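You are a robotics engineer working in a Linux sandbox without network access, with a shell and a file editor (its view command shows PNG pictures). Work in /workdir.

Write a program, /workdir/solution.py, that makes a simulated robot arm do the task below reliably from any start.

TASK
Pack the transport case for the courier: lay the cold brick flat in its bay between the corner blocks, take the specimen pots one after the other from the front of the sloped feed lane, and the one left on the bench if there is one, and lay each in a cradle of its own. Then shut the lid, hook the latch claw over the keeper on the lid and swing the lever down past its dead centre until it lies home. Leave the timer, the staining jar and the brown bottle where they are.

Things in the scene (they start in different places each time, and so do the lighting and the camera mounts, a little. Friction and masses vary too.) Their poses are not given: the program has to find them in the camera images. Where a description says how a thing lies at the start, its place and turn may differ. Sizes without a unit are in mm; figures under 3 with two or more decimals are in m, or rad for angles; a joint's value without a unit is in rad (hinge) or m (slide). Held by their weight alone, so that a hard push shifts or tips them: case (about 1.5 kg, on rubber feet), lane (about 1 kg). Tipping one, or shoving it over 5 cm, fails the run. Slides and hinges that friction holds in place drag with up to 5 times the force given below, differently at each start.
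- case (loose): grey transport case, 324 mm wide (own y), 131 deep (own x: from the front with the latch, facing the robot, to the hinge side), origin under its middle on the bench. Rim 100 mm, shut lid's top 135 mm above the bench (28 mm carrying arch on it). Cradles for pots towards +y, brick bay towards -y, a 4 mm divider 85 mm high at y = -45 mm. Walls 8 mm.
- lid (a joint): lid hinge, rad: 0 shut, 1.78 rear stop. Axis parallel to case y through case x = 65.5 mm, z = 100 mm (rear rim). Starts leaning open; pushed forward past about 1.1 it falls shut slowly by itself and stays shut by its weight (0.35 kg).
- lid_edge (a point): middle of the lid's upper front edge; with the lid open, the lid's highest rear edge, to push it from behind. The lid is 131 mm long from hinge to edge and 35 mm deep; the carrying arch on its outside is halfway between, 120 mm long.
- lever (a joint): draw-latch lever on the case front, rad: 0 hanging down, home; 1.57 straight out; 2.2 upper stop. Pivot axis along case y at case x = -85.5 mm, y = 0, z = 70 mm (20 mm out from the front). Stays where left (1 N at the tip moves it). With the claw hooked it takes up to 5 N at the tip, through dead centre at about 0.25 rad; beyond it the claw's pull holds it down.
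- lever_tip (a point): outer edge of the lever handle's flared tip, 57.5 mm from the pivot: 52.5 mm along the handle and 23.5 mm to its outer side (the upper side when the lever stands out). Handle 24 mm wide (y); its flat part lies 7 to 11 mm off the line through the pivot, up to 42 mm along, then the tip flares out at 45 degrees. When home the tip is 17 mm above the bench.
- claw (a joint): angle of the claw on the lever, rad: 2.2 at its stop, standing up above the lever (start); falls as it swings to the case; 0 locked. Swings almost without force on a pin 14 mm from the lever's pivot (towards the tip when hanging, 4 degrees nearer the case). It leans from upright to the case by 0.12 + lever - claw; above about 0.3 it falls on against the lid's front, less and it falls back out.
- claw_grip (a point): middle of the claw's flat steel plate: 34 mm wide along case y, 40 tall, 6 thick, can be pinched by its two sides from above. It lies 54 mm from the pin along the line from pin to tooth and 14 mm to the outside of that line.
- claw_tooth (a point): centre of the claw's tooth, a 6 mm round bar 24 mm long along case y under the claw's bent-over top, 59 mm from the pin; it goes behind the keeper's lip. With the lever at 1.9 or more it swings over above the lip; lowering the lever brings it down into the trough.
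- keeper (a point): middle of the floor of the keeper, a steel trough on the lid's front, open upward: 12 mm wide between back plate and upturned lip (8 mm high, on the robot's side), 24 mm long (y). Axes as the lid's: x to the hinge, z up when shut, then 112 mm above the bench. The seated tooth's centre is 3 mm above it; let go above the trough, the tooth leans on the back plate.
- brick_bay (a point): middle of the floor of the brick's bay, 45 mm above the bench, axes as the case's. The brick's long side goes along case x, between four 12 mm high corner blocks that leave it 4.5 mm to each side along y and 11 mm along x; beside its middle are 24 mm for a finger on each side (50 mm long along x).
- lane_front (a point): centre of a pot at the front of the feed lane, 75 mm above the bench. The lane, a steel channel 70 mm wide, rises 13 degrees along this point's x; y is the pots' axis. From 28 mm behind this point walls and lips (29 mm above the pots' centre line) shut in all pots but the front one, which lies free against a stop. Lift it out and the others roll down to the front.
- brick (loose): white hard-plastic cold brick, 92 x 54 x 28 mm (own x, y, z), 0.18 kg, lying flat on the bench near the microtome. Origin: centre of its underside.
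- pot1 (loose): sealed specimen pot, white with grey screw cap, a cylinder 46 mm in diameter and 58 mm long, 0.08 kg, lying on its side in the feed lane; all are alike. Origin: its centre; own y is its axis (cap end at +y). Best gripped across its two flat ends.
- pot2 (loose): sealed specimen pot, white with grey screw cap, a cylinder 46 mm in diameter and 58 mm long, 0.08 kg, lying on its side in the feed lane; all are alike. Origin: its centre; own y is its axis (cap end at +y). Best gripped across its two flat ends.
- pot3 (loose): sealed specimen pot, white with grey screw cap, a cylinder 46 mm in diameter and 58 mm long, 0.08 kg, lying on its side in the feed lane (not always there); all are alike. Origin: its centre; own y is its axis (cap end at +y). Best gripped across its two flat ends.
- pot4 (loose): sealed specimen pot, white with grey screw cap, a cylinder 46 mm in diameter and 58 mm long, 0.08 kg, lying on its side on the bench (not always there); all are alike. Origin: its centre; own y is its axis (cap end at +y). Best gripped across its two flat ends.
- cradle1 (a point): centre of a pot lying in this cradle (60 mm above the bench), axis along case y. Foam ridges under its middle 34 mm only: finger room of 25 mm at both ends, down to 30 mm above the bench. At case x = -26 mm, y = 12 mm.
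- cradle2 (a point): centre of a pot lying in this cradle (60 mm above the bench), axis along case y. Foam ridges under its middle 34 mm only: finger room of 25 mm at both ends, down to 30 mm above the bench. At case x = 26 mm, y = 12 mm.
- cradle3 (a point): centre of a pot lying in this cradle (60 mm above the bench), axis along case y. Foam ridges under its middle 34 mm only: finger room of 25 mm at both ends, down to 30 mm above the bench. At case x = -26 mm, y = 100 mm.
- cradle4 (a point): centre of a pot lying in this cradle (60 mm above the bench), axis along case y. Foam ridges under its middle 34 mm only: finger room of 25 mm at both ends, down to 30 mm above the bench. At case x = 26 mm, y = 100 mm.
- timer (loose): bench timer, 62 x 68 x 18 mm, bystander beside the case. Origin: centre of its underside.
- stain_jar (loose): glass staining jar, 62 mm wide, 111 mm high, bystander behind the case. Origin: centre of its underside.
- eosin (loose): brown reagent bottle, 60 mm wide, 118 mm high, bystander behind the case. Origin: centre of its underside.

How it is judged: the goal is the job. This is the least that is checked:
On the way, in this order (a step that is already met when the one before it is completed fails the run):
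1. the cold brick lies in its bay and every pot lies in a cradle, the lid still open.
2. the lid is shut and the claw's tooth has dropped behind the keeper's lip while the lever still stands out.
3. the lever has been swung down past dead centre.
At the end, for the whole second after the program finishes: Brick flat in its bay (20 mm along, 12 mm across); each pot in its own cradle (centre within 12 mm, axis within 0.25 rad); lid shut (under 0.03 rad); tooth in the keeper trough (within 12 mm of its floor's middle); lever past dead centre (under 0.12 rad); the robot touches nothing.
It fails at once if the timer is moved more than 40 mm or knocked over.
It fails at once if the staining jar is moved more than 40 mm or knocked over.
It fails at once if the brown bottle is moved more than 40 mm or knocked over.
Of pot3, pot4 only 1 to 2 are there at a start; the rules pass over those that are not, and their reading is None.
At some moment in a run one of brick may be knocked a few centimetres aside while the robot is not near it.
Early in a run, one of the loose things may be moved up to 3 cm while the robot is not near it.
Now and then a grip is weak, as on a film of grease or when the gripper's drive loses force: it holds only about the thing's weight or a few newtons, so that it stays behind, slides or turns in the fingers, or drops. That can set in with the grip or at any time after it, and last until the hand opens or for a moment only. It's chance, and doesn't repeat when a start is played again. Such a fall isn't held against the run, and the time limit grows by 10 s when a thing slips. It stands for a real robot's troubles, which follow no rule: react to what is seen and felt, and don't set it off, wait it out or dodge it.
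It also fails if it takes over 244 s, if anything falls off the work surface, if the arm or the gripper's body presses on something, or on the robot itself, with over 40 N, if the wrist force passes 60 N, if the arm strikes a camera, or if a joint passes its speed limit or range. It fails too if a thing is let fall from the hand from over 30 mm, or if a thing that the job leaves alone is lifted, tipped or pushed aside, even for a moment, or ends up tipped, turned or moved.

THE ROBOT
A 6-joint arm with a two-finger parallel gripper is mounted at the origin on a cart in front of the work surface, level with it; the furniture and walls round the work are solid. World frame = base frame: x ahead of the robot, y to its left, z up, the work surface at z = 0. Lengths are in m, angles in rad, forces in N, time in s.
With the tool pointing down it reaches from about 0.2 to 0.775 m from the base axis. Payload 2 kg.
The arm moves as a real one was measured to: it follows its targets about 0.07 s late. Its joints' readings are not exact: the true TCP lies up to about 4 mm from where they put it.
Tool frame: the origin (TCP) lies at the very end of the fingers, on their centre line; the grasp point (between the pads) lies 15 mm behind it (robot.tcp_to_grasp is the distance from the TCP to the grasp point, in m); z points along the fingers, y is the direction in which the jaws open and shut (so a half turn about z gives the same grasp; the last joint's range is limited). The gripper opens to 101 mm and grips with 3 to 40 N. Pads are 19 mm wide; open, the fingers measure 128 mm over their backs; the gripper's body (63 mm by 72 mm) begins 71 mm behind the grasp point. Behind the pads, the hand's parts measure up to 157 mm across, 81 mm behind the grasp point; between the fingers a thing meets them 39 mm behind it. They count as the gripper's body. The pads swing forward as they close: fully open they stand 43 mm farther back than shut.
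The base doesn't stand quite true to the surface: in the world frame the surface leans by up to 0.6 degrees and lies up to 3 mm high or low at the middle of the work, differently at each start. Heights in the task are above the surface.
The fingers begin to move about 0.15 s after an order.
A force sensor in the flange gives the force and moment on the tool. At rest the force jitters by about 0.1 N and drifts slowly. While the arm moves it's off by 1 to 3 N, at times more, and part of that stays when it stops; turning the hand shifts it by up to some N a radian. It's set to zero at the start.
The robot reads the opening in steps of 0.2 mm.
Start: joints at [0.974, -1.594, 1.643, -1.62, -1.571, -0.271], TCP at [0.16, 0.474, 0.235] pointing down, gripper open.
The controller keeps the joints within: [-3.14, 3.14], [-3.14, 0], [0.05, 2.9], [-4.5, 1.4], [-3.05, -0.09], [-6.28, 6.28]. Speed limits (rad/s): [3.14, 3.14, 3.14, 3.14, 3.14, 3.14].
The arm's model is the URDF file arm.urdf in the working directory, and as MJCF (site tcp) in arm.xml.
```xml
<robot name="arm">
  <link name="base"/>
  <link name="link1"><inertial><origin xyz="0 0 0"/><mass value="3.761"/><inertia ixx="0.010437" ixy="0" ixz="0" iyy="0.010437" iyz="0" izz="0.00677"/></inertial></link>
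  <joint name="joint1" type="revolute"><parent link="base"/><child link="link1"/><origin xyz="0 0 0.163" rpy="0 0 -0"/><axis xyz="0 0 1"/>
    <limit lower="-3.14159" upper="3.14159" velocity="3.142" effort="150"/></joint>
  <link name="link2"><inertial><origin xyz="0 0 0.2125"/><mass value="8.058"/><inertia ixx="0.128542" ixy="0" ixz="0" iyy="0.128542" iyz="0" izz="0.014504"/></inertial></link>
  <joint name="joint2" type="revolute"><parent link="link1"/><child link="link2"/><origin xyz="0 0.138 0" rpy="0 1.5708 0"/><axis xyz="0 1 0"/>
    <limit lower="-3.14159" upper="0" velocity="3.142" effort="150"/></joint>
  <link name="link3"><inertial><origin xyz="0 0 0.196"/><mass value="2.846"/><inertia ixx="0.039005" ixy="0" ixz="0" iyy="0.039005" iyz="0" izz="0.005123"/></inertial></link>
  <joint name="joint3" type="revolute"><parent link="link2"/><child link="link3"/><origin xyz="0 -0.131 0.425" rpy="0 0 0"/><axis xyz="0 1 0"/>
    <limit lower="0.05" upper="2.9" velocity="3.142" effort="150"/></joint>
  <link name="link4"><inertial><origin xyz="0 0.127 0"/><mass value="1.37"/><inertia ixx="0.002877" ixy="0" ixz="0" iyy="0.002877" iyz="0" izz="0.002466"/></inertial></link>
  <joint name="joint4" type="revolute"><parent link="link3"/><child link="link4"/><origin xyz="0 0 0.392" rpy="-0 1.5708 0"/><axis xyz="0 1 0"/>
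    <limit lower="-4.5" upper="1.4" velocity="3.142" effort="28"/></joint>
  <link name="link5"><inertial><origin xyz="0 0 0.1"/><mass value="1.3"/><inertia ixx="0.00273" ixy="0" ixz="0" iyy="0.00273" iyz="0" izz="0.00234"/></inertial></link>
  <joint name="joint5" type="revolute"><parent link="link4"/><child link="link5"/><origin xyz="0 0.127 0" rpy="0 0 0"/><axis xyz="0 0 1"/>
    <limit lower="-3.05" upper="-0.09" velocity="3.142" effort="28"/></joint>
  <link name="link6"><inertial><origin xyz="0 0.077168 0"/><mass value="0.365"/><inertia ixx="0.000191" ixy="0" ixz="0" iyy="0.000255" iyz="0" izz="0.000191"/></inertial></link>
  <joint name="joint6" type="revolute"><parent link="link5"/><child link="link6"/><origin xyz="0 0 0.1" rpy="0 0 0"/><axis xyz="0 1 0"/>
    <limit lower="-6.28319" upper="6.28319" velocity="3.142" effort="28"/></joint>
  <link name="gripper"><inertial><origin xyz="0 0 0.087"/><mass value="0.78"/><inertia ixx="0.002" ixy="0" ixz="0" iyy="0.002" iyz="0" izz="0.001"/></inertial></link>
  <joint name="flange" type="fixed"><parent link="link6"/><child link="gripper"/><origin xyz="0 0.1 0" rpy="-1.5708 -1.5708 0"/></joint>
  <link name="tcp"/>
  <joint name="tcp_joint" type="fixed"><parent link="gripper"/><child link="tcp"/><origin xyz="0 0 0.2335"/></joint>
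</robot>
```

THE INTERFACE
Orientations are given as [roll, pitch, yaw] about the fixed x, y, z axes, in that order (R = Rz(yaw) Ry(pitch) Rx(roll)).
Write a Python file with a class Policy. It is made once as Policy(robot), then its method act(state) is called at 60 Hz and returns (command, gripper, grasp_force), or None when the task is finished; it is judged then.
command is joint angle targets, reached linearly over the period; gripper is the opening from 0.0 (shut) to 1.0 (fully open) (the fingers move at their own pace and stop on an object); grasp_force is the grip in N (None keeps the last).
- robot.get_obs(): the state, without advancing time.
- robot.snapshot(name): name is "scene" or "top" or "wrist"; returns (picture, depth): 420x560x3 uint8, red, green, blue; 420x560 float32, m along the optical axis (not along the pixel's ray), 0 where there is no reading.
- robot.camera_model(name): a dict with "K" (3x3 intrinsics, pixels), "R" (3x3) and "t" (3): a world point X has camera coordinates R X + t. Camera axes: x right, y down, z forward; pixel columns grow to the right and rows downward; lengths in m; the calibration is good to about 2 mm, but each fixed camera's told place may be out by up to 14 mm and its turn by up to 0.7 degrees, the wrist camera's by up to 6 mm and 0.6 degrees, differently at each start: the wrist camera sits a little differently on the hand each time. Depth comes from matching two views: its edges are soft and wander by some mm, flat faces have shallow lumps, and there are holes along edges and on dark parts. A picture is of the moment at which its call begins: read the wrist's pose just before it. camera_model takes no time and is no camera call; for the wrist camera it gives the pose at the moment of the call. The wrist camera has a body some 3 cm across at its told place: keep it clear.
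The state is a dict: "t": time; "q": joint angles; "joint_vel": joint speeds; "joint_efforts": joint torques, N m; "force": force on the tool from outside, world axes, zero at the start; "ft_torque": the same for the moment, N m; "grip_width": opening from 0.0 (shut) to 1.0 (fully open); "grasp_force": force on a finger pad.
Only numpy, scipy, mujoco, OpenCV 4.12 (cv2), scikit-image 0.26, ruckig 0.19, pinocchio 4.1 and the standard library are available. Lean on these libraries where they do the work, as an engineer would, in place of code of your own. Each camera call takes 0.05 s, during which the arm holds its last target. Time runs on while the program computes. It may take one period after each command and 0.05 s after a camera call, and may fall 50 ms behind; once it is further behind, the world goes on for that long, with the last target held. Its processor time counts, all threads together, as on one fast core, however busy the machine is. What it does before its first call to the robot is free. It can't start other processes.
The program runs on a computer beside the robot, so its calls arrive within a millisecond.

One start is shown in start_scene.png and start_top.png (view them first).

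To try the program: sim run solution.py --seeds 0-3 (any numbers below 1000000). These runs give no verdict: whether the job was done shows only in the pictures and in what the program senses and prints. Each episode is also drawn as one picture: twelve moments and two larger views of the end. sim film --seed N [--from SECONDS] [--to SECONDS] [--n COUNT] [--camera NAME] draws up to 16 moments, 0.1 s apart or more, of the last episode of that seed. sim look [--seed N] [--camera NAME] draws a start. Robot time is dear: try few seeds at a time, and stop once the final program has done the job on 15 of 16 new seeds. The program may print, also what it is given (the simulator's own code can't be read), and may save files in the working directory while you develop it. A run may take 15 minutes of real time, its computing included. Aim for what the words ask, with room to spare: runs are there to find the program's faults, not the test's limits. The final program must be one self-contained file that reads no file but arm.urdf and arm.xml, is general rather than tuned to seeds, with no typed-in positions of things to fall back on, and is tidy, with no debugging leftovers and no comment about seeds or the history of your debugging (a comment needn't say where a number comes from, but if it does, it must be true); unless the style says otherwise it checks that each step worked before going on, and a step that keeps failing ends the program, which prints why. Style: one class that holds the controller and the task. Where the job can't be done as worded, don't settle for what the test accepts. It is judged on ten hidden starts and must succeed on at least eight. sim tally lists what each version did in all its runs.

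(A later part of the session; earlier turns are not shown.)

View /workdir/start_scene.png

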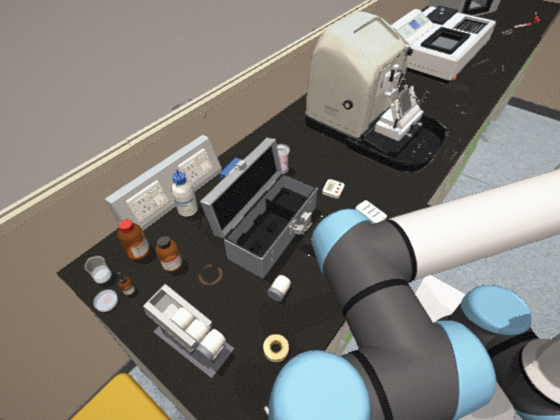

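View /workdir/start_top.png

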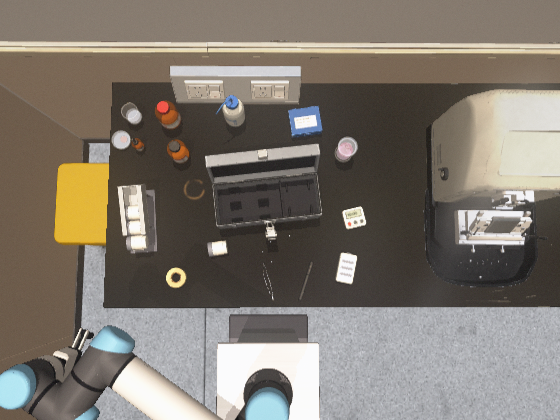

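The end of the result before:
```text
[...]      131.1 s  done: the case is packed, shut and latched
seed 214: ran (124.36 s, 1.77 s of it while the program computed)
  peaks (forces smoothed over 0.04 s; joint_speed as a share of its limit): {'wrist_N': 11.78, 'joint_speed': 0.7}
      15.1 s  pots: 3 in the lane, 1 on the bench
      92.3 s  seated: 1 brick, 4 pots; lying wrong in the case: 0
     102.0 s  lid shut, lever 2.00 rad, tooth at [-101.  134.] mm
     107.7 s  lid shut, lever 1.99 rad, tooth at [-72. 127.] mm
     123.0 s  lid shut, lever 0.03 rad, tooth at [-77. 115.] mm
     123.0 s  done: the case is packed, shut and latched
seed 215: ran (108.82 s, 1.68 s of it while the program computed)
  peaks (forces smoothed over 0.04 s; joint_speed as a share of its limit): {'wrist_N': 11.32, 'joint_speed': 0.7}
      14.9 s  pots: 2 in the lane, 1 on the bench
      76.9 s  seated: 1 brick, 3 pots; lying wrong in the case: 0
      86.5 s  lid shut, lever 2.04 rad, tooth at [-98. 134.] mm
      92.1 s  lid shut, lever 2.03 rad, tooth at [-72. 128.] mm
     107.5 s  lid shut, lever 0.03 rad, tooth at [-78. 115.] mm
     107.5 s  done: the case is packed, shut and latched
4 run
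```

```bash
cd /workdir; python3 - <<'E'
import cv2,glob,numpy as np
T=[];W=[]
for s in range(200,216):
    im=cv2.imread(glob.glob(f'pics/film_*_{s}.png')[0])
    t=im[675+75:675+335,600+95:600+445].copy();cv2.putText(t,str(s),(5,18),0,.6,(0,255,0),2)
    T.append(cv2.resize(t,(420,312)))
    a=im[60:215,20:230];b=im[450+60:450+215,900+20:900+230]
    w=np.hstack([a,b]);w=np.vstack([w,cv2.resize(im[675+90:675+330,:600],(420,168))]);w=cv2.convertScaleAbs(w,alpha=1.5);cv2.putText(w,str(s),(5,18),0,.6,(0,255,0),2);W.append(w)
g=lambda L:np.vstack([np.hstack(L[i:i+4]) for i in range(0,16,4)])
cv2.imwrite('m.png',g(T));cv2.imwrite('m1.png',g(W))
E
sim tally solution.py
```

View /workdir/m.png

View /workdir/m1.png

```text
versions 1-4: 4 runs
version 5, dev/rec.py: 1 runs, on seeds 0; peak wrist force 46 N, highest fall 0 mm, largest shift of a thing to be left alone 0 mm
version 6, dev/rec.py: 2 runs, on seeds 1-2; peak wrist force 12 N, highest fall 0 mm, largest shift of a thing to be left alone 1 mm
version 7, dev/recB.py: 1 runs, on seeds 4; peak wrist force 9 N, highest fall 65 mm, largest shift of a thing to be left alone 0 mm
version 8, dev/recA.py: 1 runs, on seeds 3; peak wrist force 10 N, highest fall 70 mm, largest shift of a thing to be left alone 4 mm
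version 9, dev/recA.py: 1 runs, on seeds 2; peak wrist force 12 N, highest fall 0 mm, largest shift of a thing to be left alone 0 mm
version 10, dev/recB.py: 1 runs, on seeds 4; peak wrist force 12 N, highest fall 50 mm, largest shift of a thing to be left alone 0 mm
version 11, dev/recA.py: 1 runs, on seeds 2; peak wrist force 12 N, highest fall 0 mm, largest shift of a thing to be left alone 0 mm
version 12, dev/recB.py: 1 runs, on seeds 3; peak wrist force 24 N, highest fall 120 mm, largest shift of a thing to be left alone 1 mm
version 13, dev/recA.py: 1 runs, on seeds 2; peak wrist force 12 N, highest fall 0 mm, largest shift of a thing to be left alone 0 mm
version 14, dev/surv.py: 24 runs, on seeds 5-28; peak wrist force 0 N, highest fall 0 mm, largest shift of a thing to be left alone 0 mm
version 15, solution.py: 6 runs, on seeds 100-105; peak wrist force 14 N, highest fall 0 mm, largest shift of a thing to be left alone 6 mm
version 16, solution.py as it stands: 17 runs, on seeds 102,200-215; peak wrist force 14 N, highest fall 0 mm, largest shift of a thing to be left alone 1 mm
```

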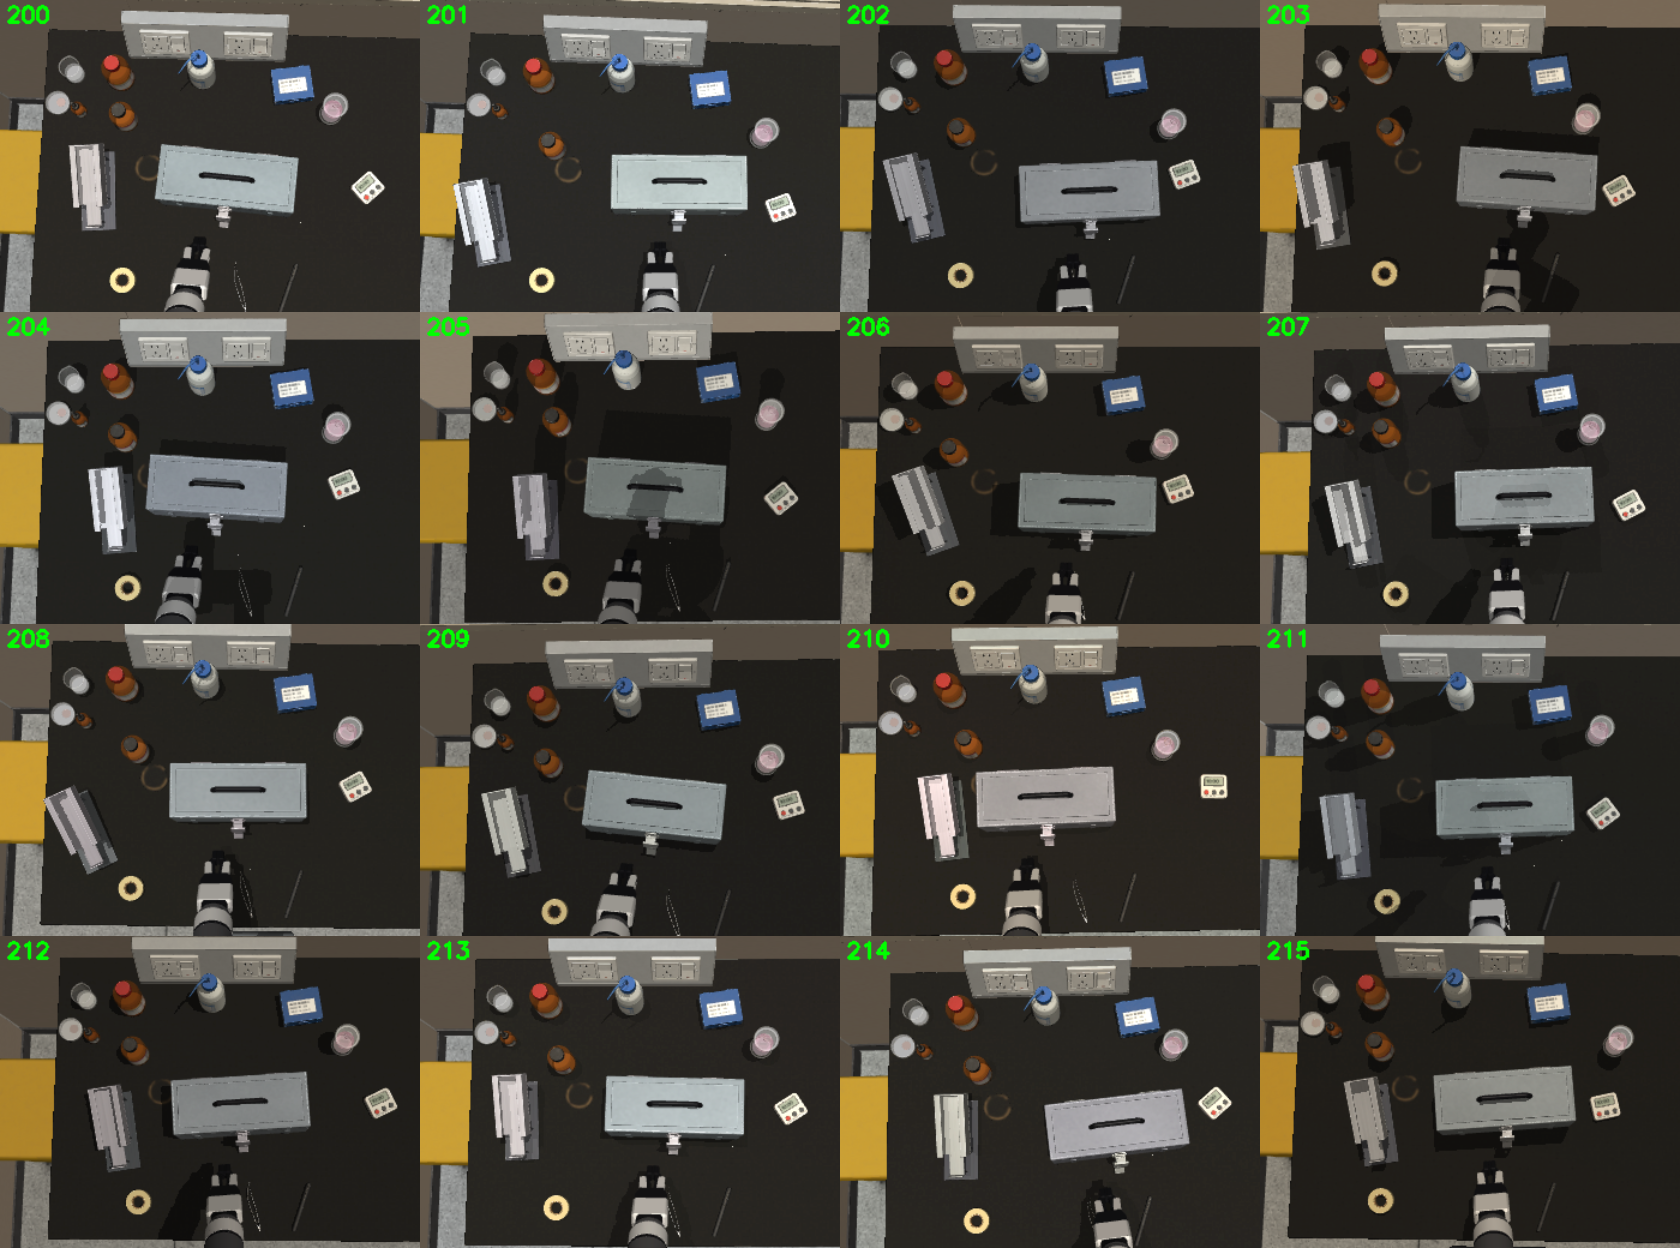

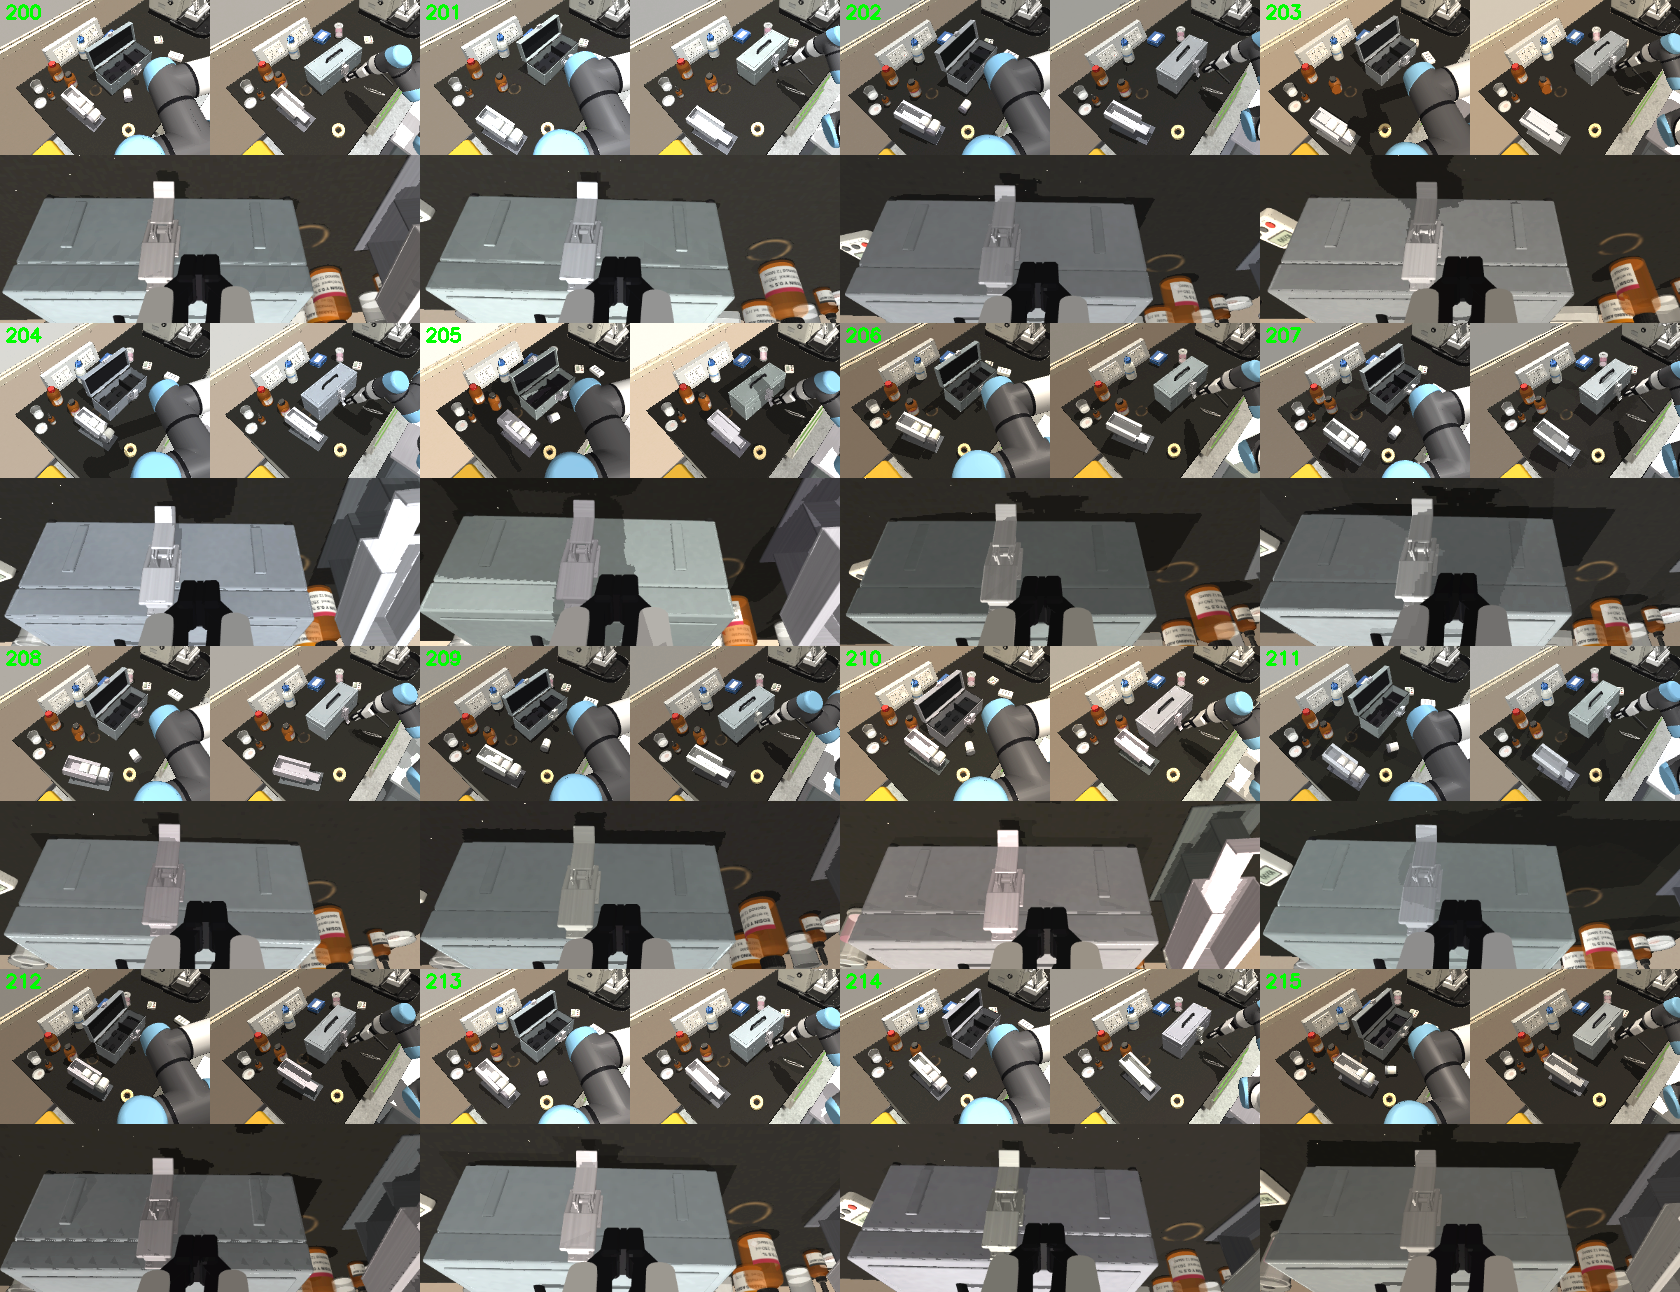

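```bash
cd /workdir && sim tally; ls -t pics | head -40; ls -la solution.py; sim --help 2>&1 | head -30
```

```text
versions 1-4: 4 runs
version 5, dev/rec.py: 1 runs, on seeds 0; peak wrist force 46 N, highest fall 0 mm, largest shift of a thing to be left alone 0 mm
version 6, dev/rec.py: 2 runs, on seeds 1-2; peak wrist force 12 N, highest fall 0 mm, largest shift of a thing to be left alone 1 mm
version 7, dev/recB.py: 1 runs, on seeds 4; peak wrist force 9 N, highest fall 65 mm, largest shift of a thing to be left alone 0 mm
version 8, dev/recA.py: 1 runs, on seeds 3; peak wrist force 10 N, highest fall 70 mm, largest shift of a thing to be left alone 4 mm
version 9, dev/recA.py: 1 runs, on seeds 2; peak wrist force 12 N, highest fall 0 mm, largest shift of a thing to be left alone 0 mm
version 10, dev/recB.py: 1 runs, on seeds 4; peak wrist force 12 N, highest fall 50 mm, largest shift of a thing to be left alone 0 mm
version 11, dev/recA.py: 1 runs, on seeds 2; peak wrist force 12 N, highest fall 0 mm, largest shift of a thing to be left alone 0 mm
version 12, dev/recB.py: 1 runs, on seeds 3; peak wrist force 24 N, highest fall 120 mm, largest shift of a thing to be left alone 1 mm
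version 13, dev/recA.py: 1 runs, on seeds 2; peak wrist force 12 N, highest fall 0 mm, largest shift of a thing to be left alone 0 mm
version 14, dev/surv.py: 24 runs, on seeds 5-28; peak wrist force 0 N, highest fall 0 mm, largest shift of a thing to be left alone 0 mm
version 15, solution.py: 6 runs, on seeds 100-105; peak wrist force 14 N, highest fall 0 mm, largest shift of a thing to be left alone 6 mm
version 16, solution.py as it stands: 17 runs, on seeds 102,200-215; peak wrist force 14 N, highest fall 0 mm, largest shift of a thing to be left alone 1 mm
film_61_207.png
film_61_206.png
film_61_205.png
film_55_211.png
film_61_204.png
film_55_210.png
film_55_209.png
film_55_208.png
film_60_215.png
film_60_214.png
film_60_213.png
film_60_212.png
film_49_102.png
film_47_201.png
film_47_200.png
film_48_203.png
film_48_202.png
part_4_101.png
part_3_101.png
part_2_100.png
part_1_102.png
film_43_101.png
film_43_100.png
film_42_105.png
film_44_103.png
film_42_104.png
film_44_102.png
film_14_2.png
film_13_3.png
film_12_2.png
film_11_4.png
film_10_2.png
film_9_3.png
film_8_4.png
film_7_2.png
film_7_1.png
part_0_0.png
film_5_0.png
film_4_0.png
film_3_0.png
-rw-r--r-- 1 agent agent 62840 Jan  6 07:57 solution.py
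usage: sim [-h] {run,look,film,tally} ...

positional arguments:
  {run,look,film,tally}

options:
  -h, --help            show this help message and exit
```

```bash
cd /workdir && for s in 100 101 103 104 105; do sim film --seed $s --from 0 --n 16 --camera top; done; ls -t pics | head; sim film --help
```

```text
picture: /workdir/pics/part_5_100.png
picture: /workdir/pics/part_6_101.png
picture: /workdir/pics/part_7_103.png
picture: /workdir/pics/part_8_104.png
picture: /workdir/pics/part_9_105.png
part_9_105.png
part_8_104.png
part_7_103.png
part_6_101.png
part_5_100.png
film_61_207.png
film_61_206.png
film_61_205.png
film_55_211.png
film_61_204.png
usage: sim film [-h] [--seed SEED] [--from START] [--to STOP] [--n N]
                [--camera CAMERA]

options:
  -h, --help       show this help message and exit
  --seed SEED
  --from START
  --to STOP
  --n N
  --camera CAMERA
```

```bash
cd /workdir && python3 -c "
import cv2,numpy as np
for f in ['part_5_100','part_6_101','part_7_103','part_8_104','part_9_105','film_44_102','film_49_102']:
    print(f,cv2.imread('pics/'+f+'.png').shape)
"
```

View /workdir/pics/part_5_100.png

```text
part_5_100 (900, 1200, 3)
part_6_101 (900, 1200, 3)
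part_7_103 (900, 1200, 3)
part_8_104 (900, 1200, 3)
part_9_105 (900, 1200, 3)
film_44_102 (1125, 1200, 3)
film_49_102 (1125, 1200, 3)
```

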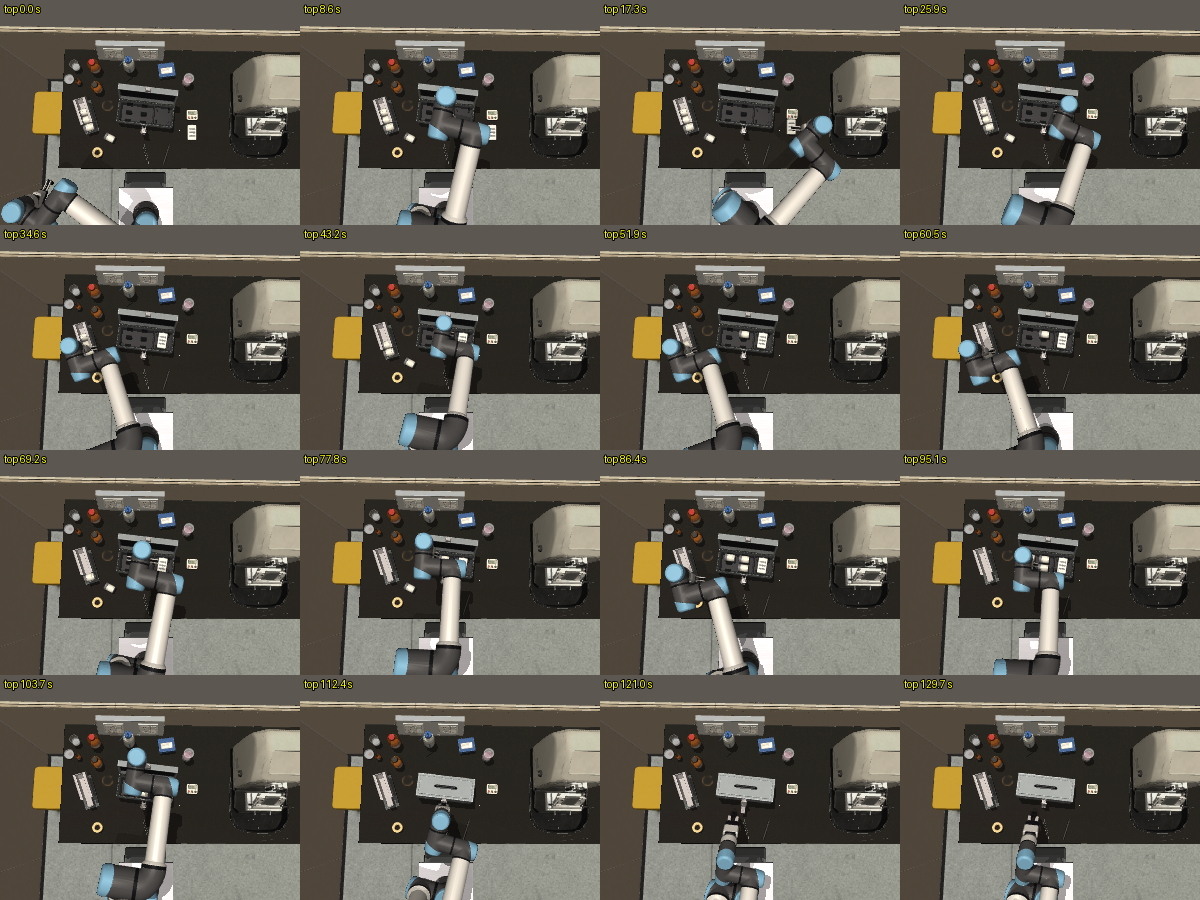

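```bash
cd /workdir && python3 -c "
import cv2,numpy as np
rows=[]
for f in ['part_5_100','part_6_101','part_7_103','part_8_104','part_9_105']:
    im=cv2.imread('pics/'+f+'.png')
    a=im[0:225,0:300][35:175,50:230]; b=im[675:900,900:1200][35:175,50:230]
    d=np.clip(cv2.absdiff(a,b).astype(int)*3,0,255).astype(np.uint8)
    rows.append(cv2.resize(np.hstack([a,b,d]),None,fx=2.6,fy=2.6,interpolation=cv2.INTER_CUBIC))
cv2.imwrite('dev/diffA.png',np.vstack(rows[:3]));cv2.imwrite('dev/diffB.png',np.vstack(rows[3:]))
"
```

View /workdir/dev/diffA.png

View /workdir/dev/diffB.png

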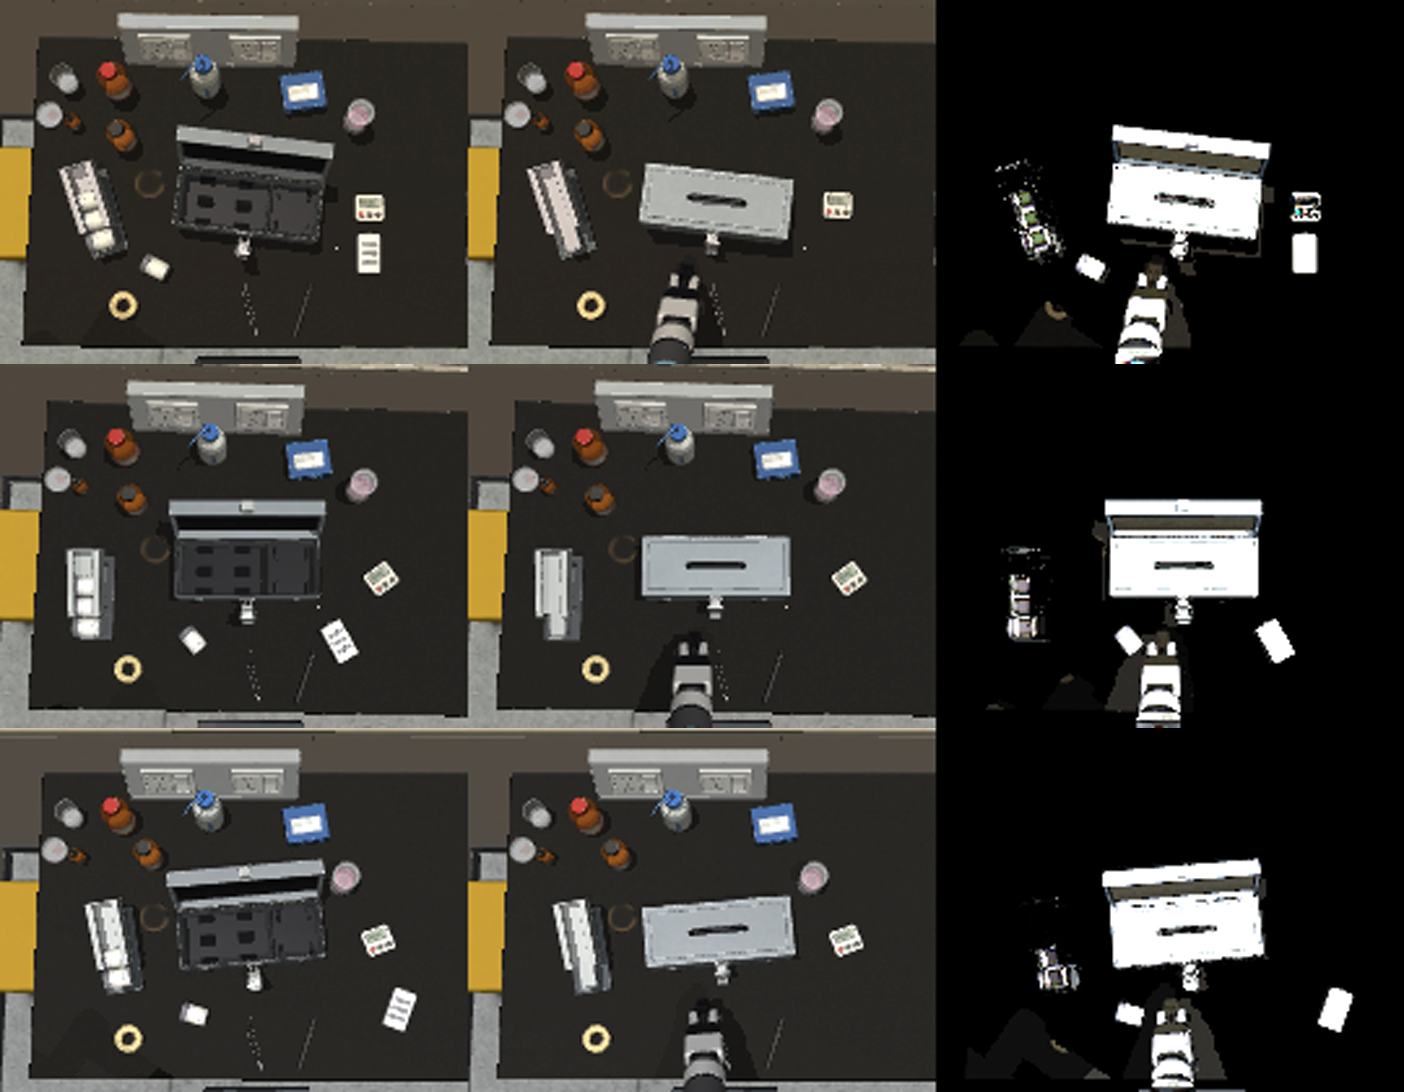

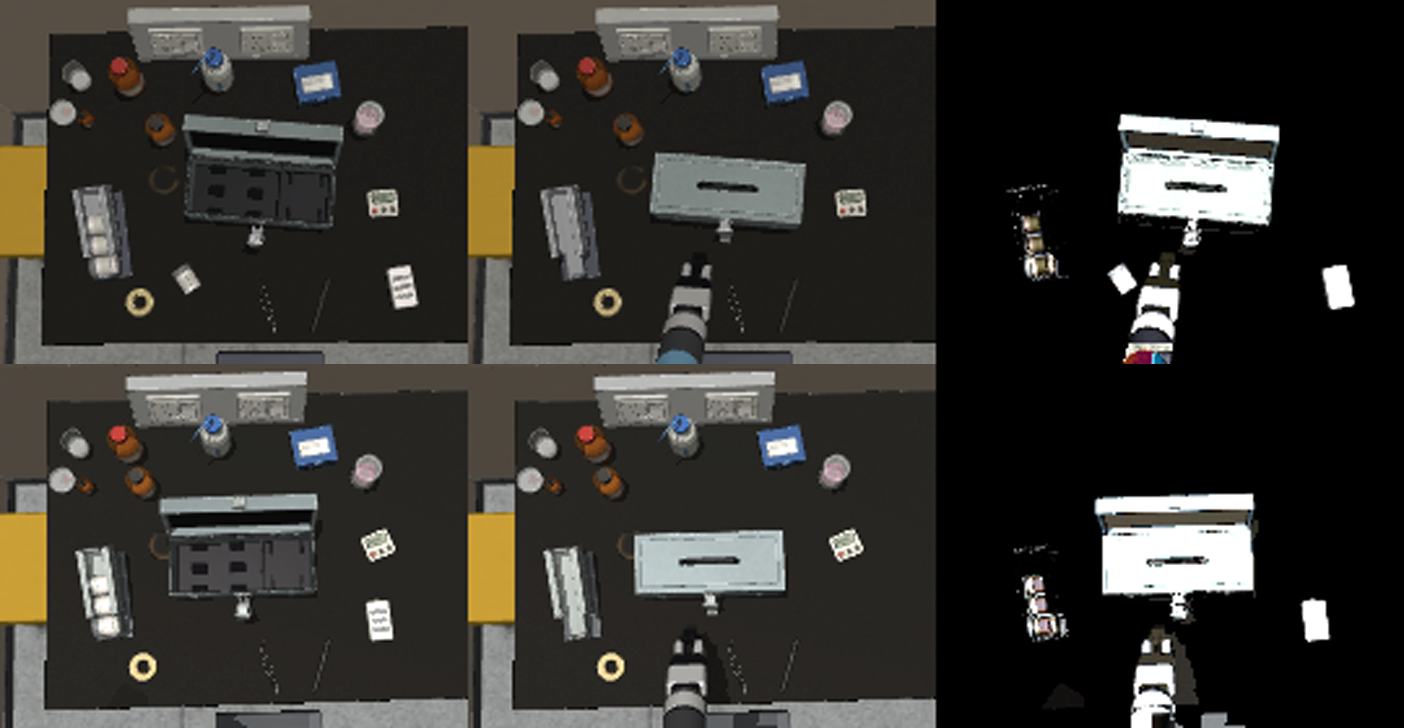

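```bash
cd /workdir && sim film --seed 100 --from 0 --to 26 --n 16 --camera top; sim film --seed 100 --from 0 --to 26 --n 16 --camera scene; ls -t pics | head -3; ls /workdir/data | head -30; ls /workdir/dev /workdir
```

```text
picture: /workdir/pics/part_10_100.png
picture: /workdir/pics/part_11_100.png
part_11_100.png
part_10_100.png
part_9_105.png
X.pkl
p0.pkl
p1.pkl
r_2190647.pkl
r_2193480.pkl
r_2196987.pkl
r_2199329.pkl
r_2199663.pkl
r_2203651.pkl
r_2208270.pkl
r_2208381.pkl
r_2210959.pkl
r_2211477.pkl
r_2216143.pkl
/workdir:
a.log
arm.urdf
arm.xml
b.log
c.log
data
dev
h20.png
m.png
m1.png
m2.png
pics
solution.py
start_scene.png
start_top.png
t.png

/workdir/dev:
diffA.png
diffB.png
ed.py
ed1.py
ed10.py
ed11.py
ed12.py
ed13.py
ed14.py
ed15.py
ed16.py
ed17.py
ed2.py
ed3.py
ed4.py
ed5.py
ed6.py
ed7.py
ed8.py
ed9.py
fit1.py
i1.py
inj.py
mk.sh
off1.py
off2.py
off3.py
plans.py
probe0.py
probe1.py
rec.py
recA.py
recB.py
replay.py
scores.py
show.py
showr.py
surv.py
trace.py
u.py
up.py
wrap.py
```

View /workdir/pics/part_10_100.png

View /workdir/pics/part_11_100.png

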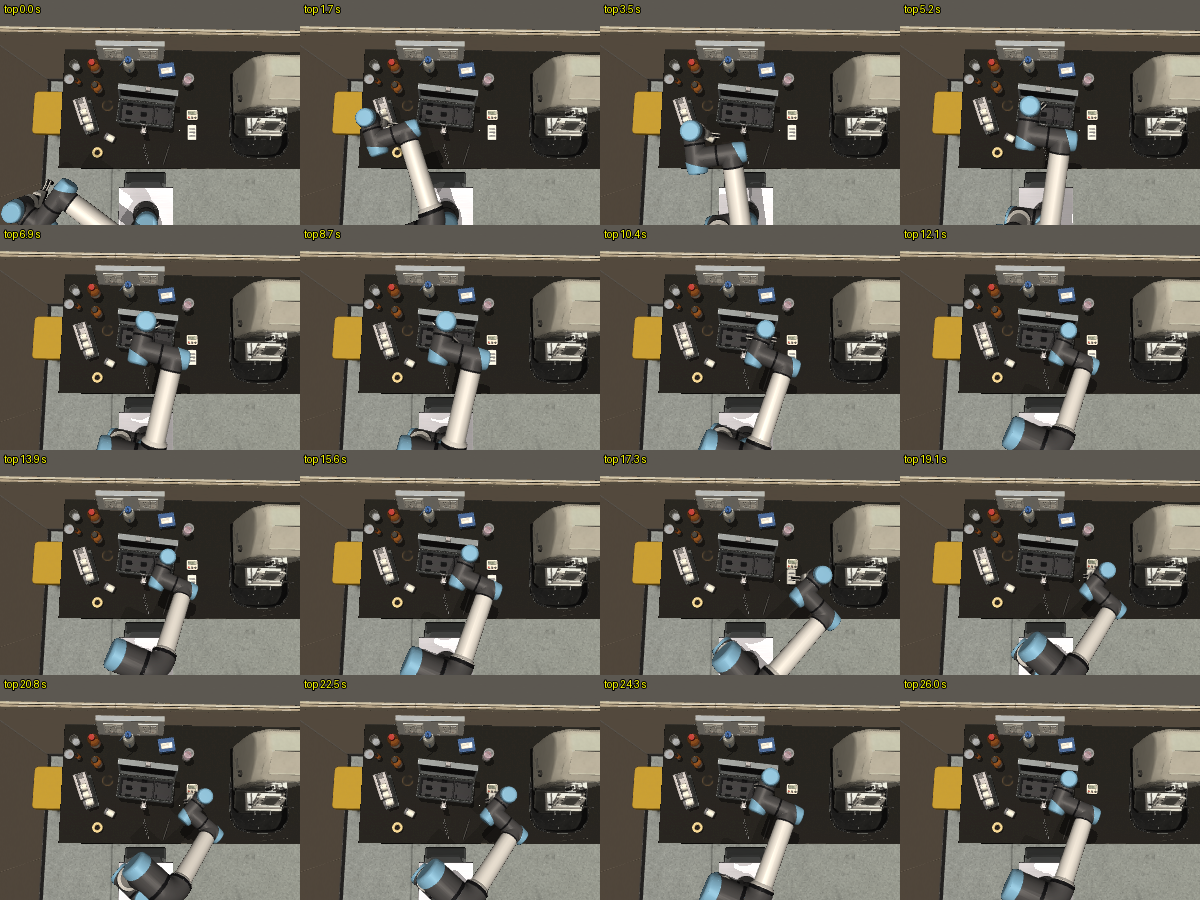

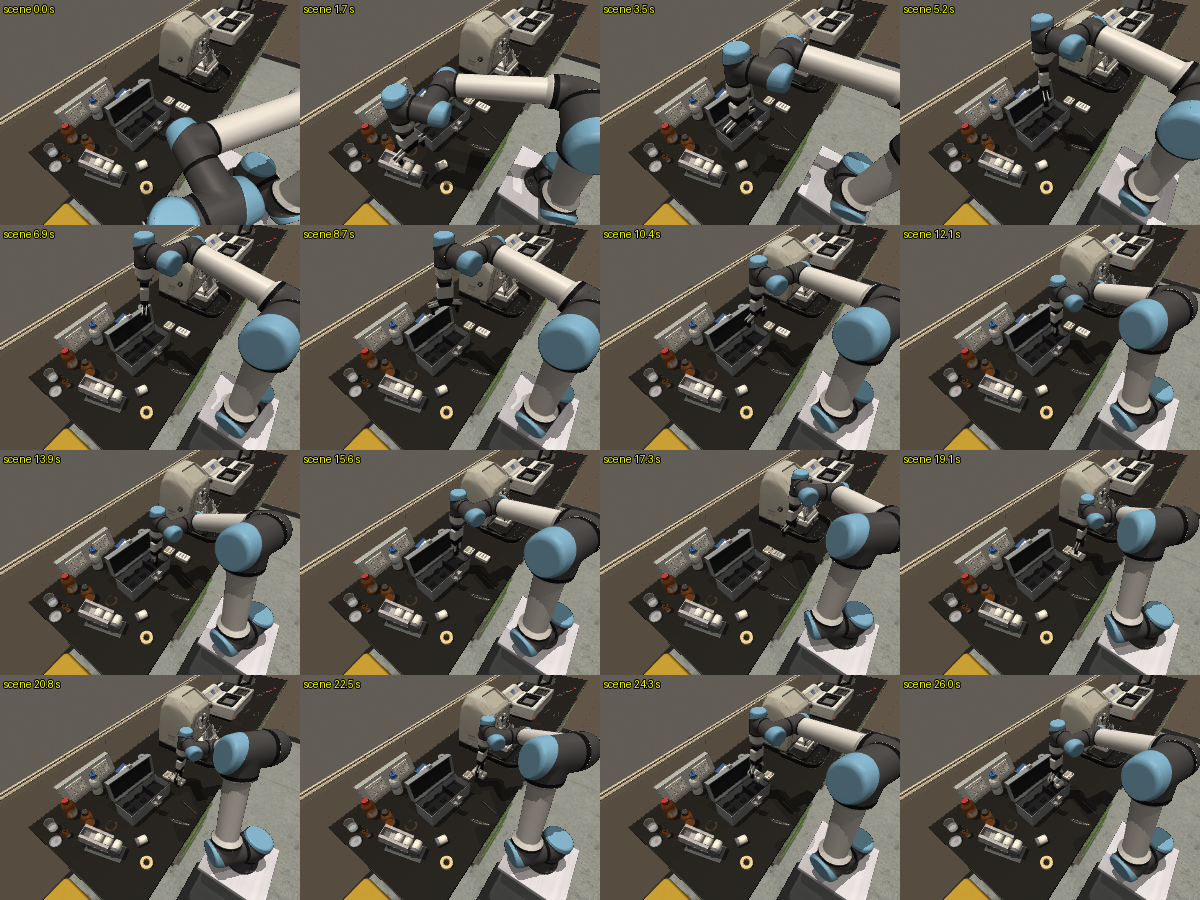

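```bash
cd /workdir && sim film --seed 100 --from 13.5 --to 24 --n 16 --camera scene; sim film --seed 100 --from 13.5 --to 24 --n 16 --camera top; python3 -c "
import cv2,numpy as np,glob,os
fs=sorted(glob.glob('pics/part_*_100.png'),key=os.path.getmtime)[-2:]
print(fs)
for f,(x0,y0,x1,y1),o in zip(fs,[(150,70,210,120),(165,95,225,145)],['zs','zt']):
    im=cv2.imread(f);T=[]
    for k in range(16):
        r,c=divmod(k,4);t=im[r*225:(r+1)*225,c*300:(c+1)*300]
        z=cv2.resize(t[y0:y1,x0:x1],None,fx=5,fy=5,interpolation=cv2.INTER_CUBIC); z[:14,:80]=t[:14,:80]; T.append(z)
    cv2.imwrite('dev/'+o+'.png',np.vstack([np.hstack(T[i*4:i*4+4]) for i in range(4)]))
"
```

View /workdir/dev/zs.png

View /workdir/dev/zt.png

```text
picture: /workdir/pics/part_12_100.png
picture: /workdir/pics/part_13_100.png
['pics/part_12_100.png', 'pics/part_13_100.png']
```

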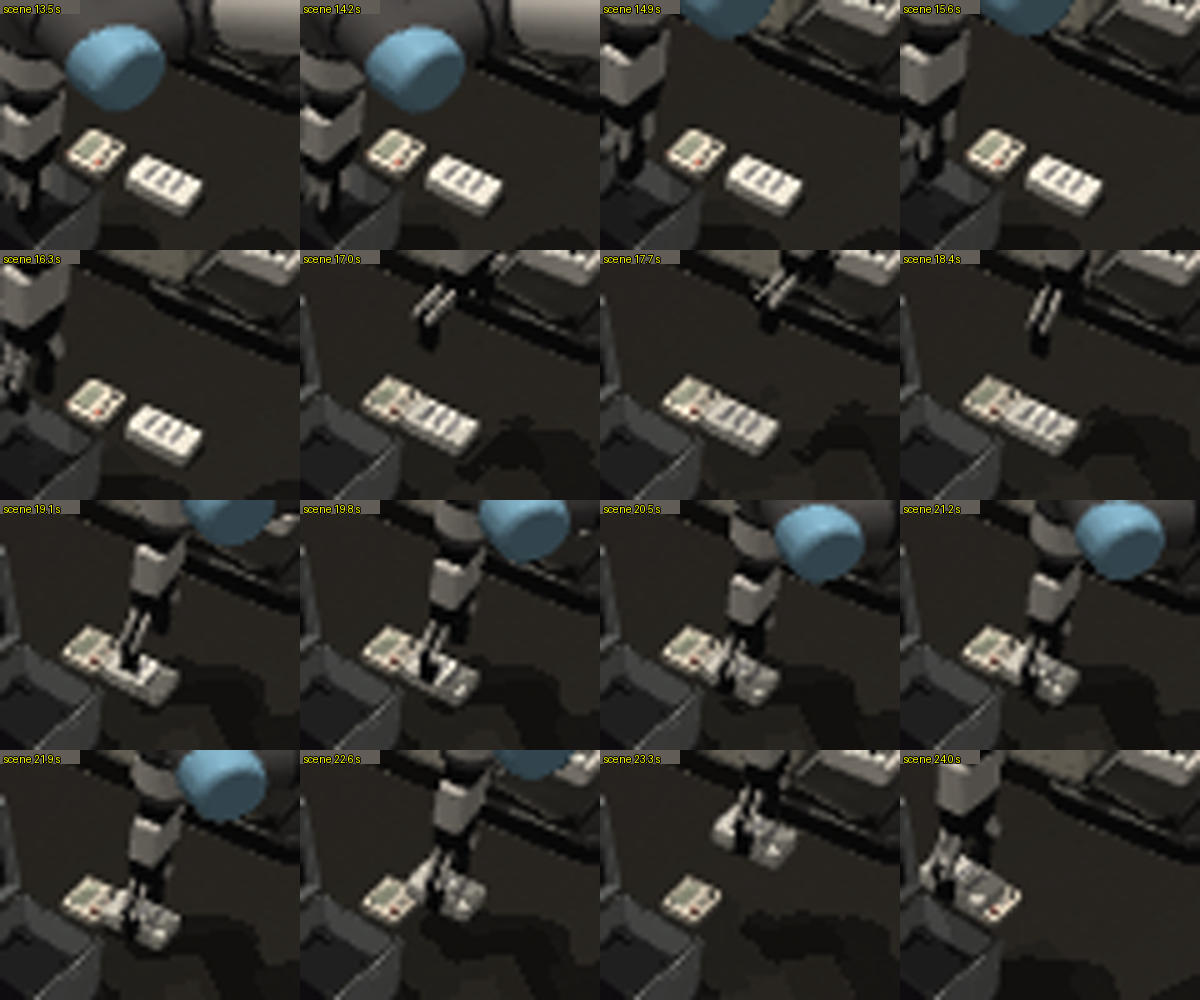

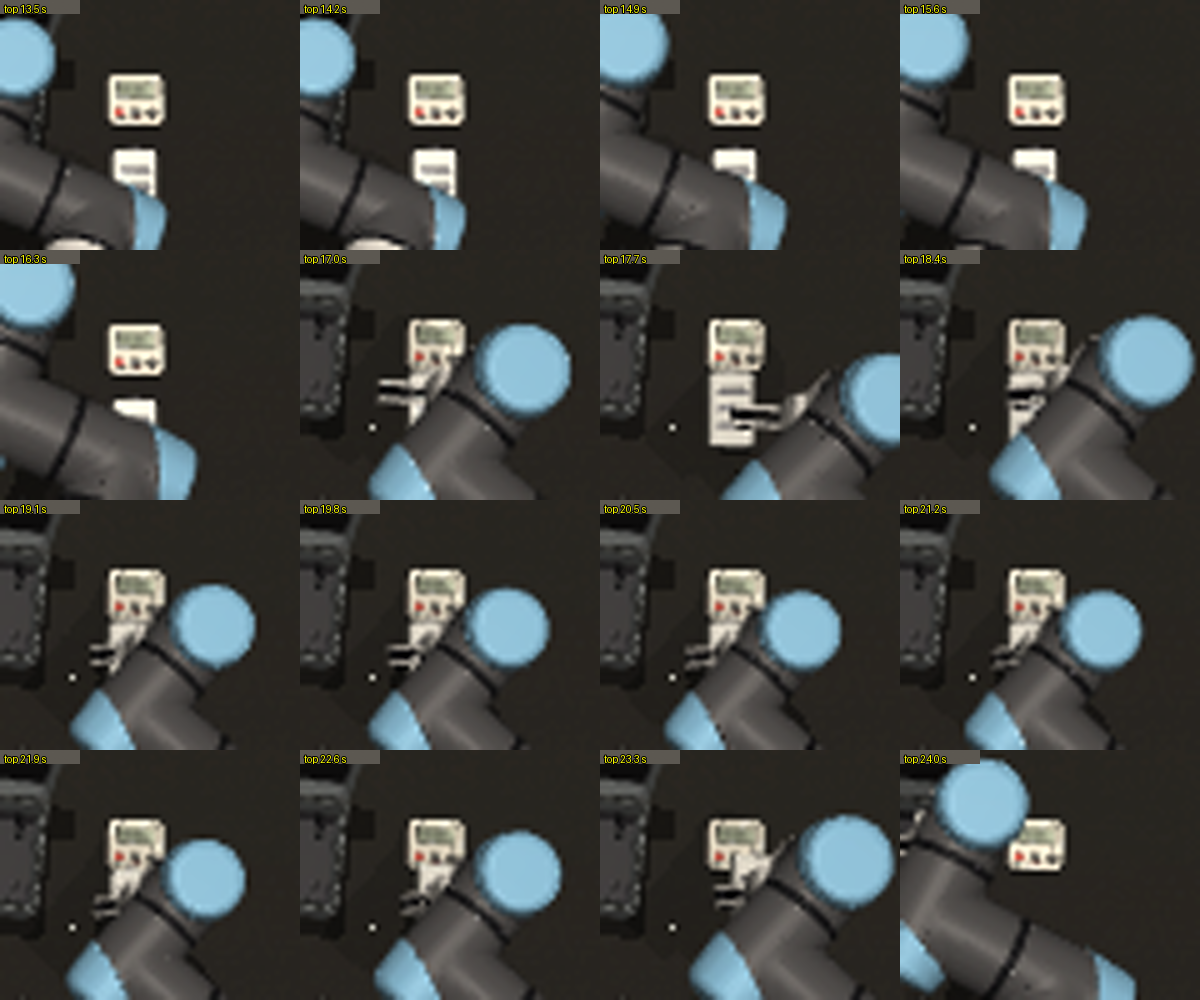

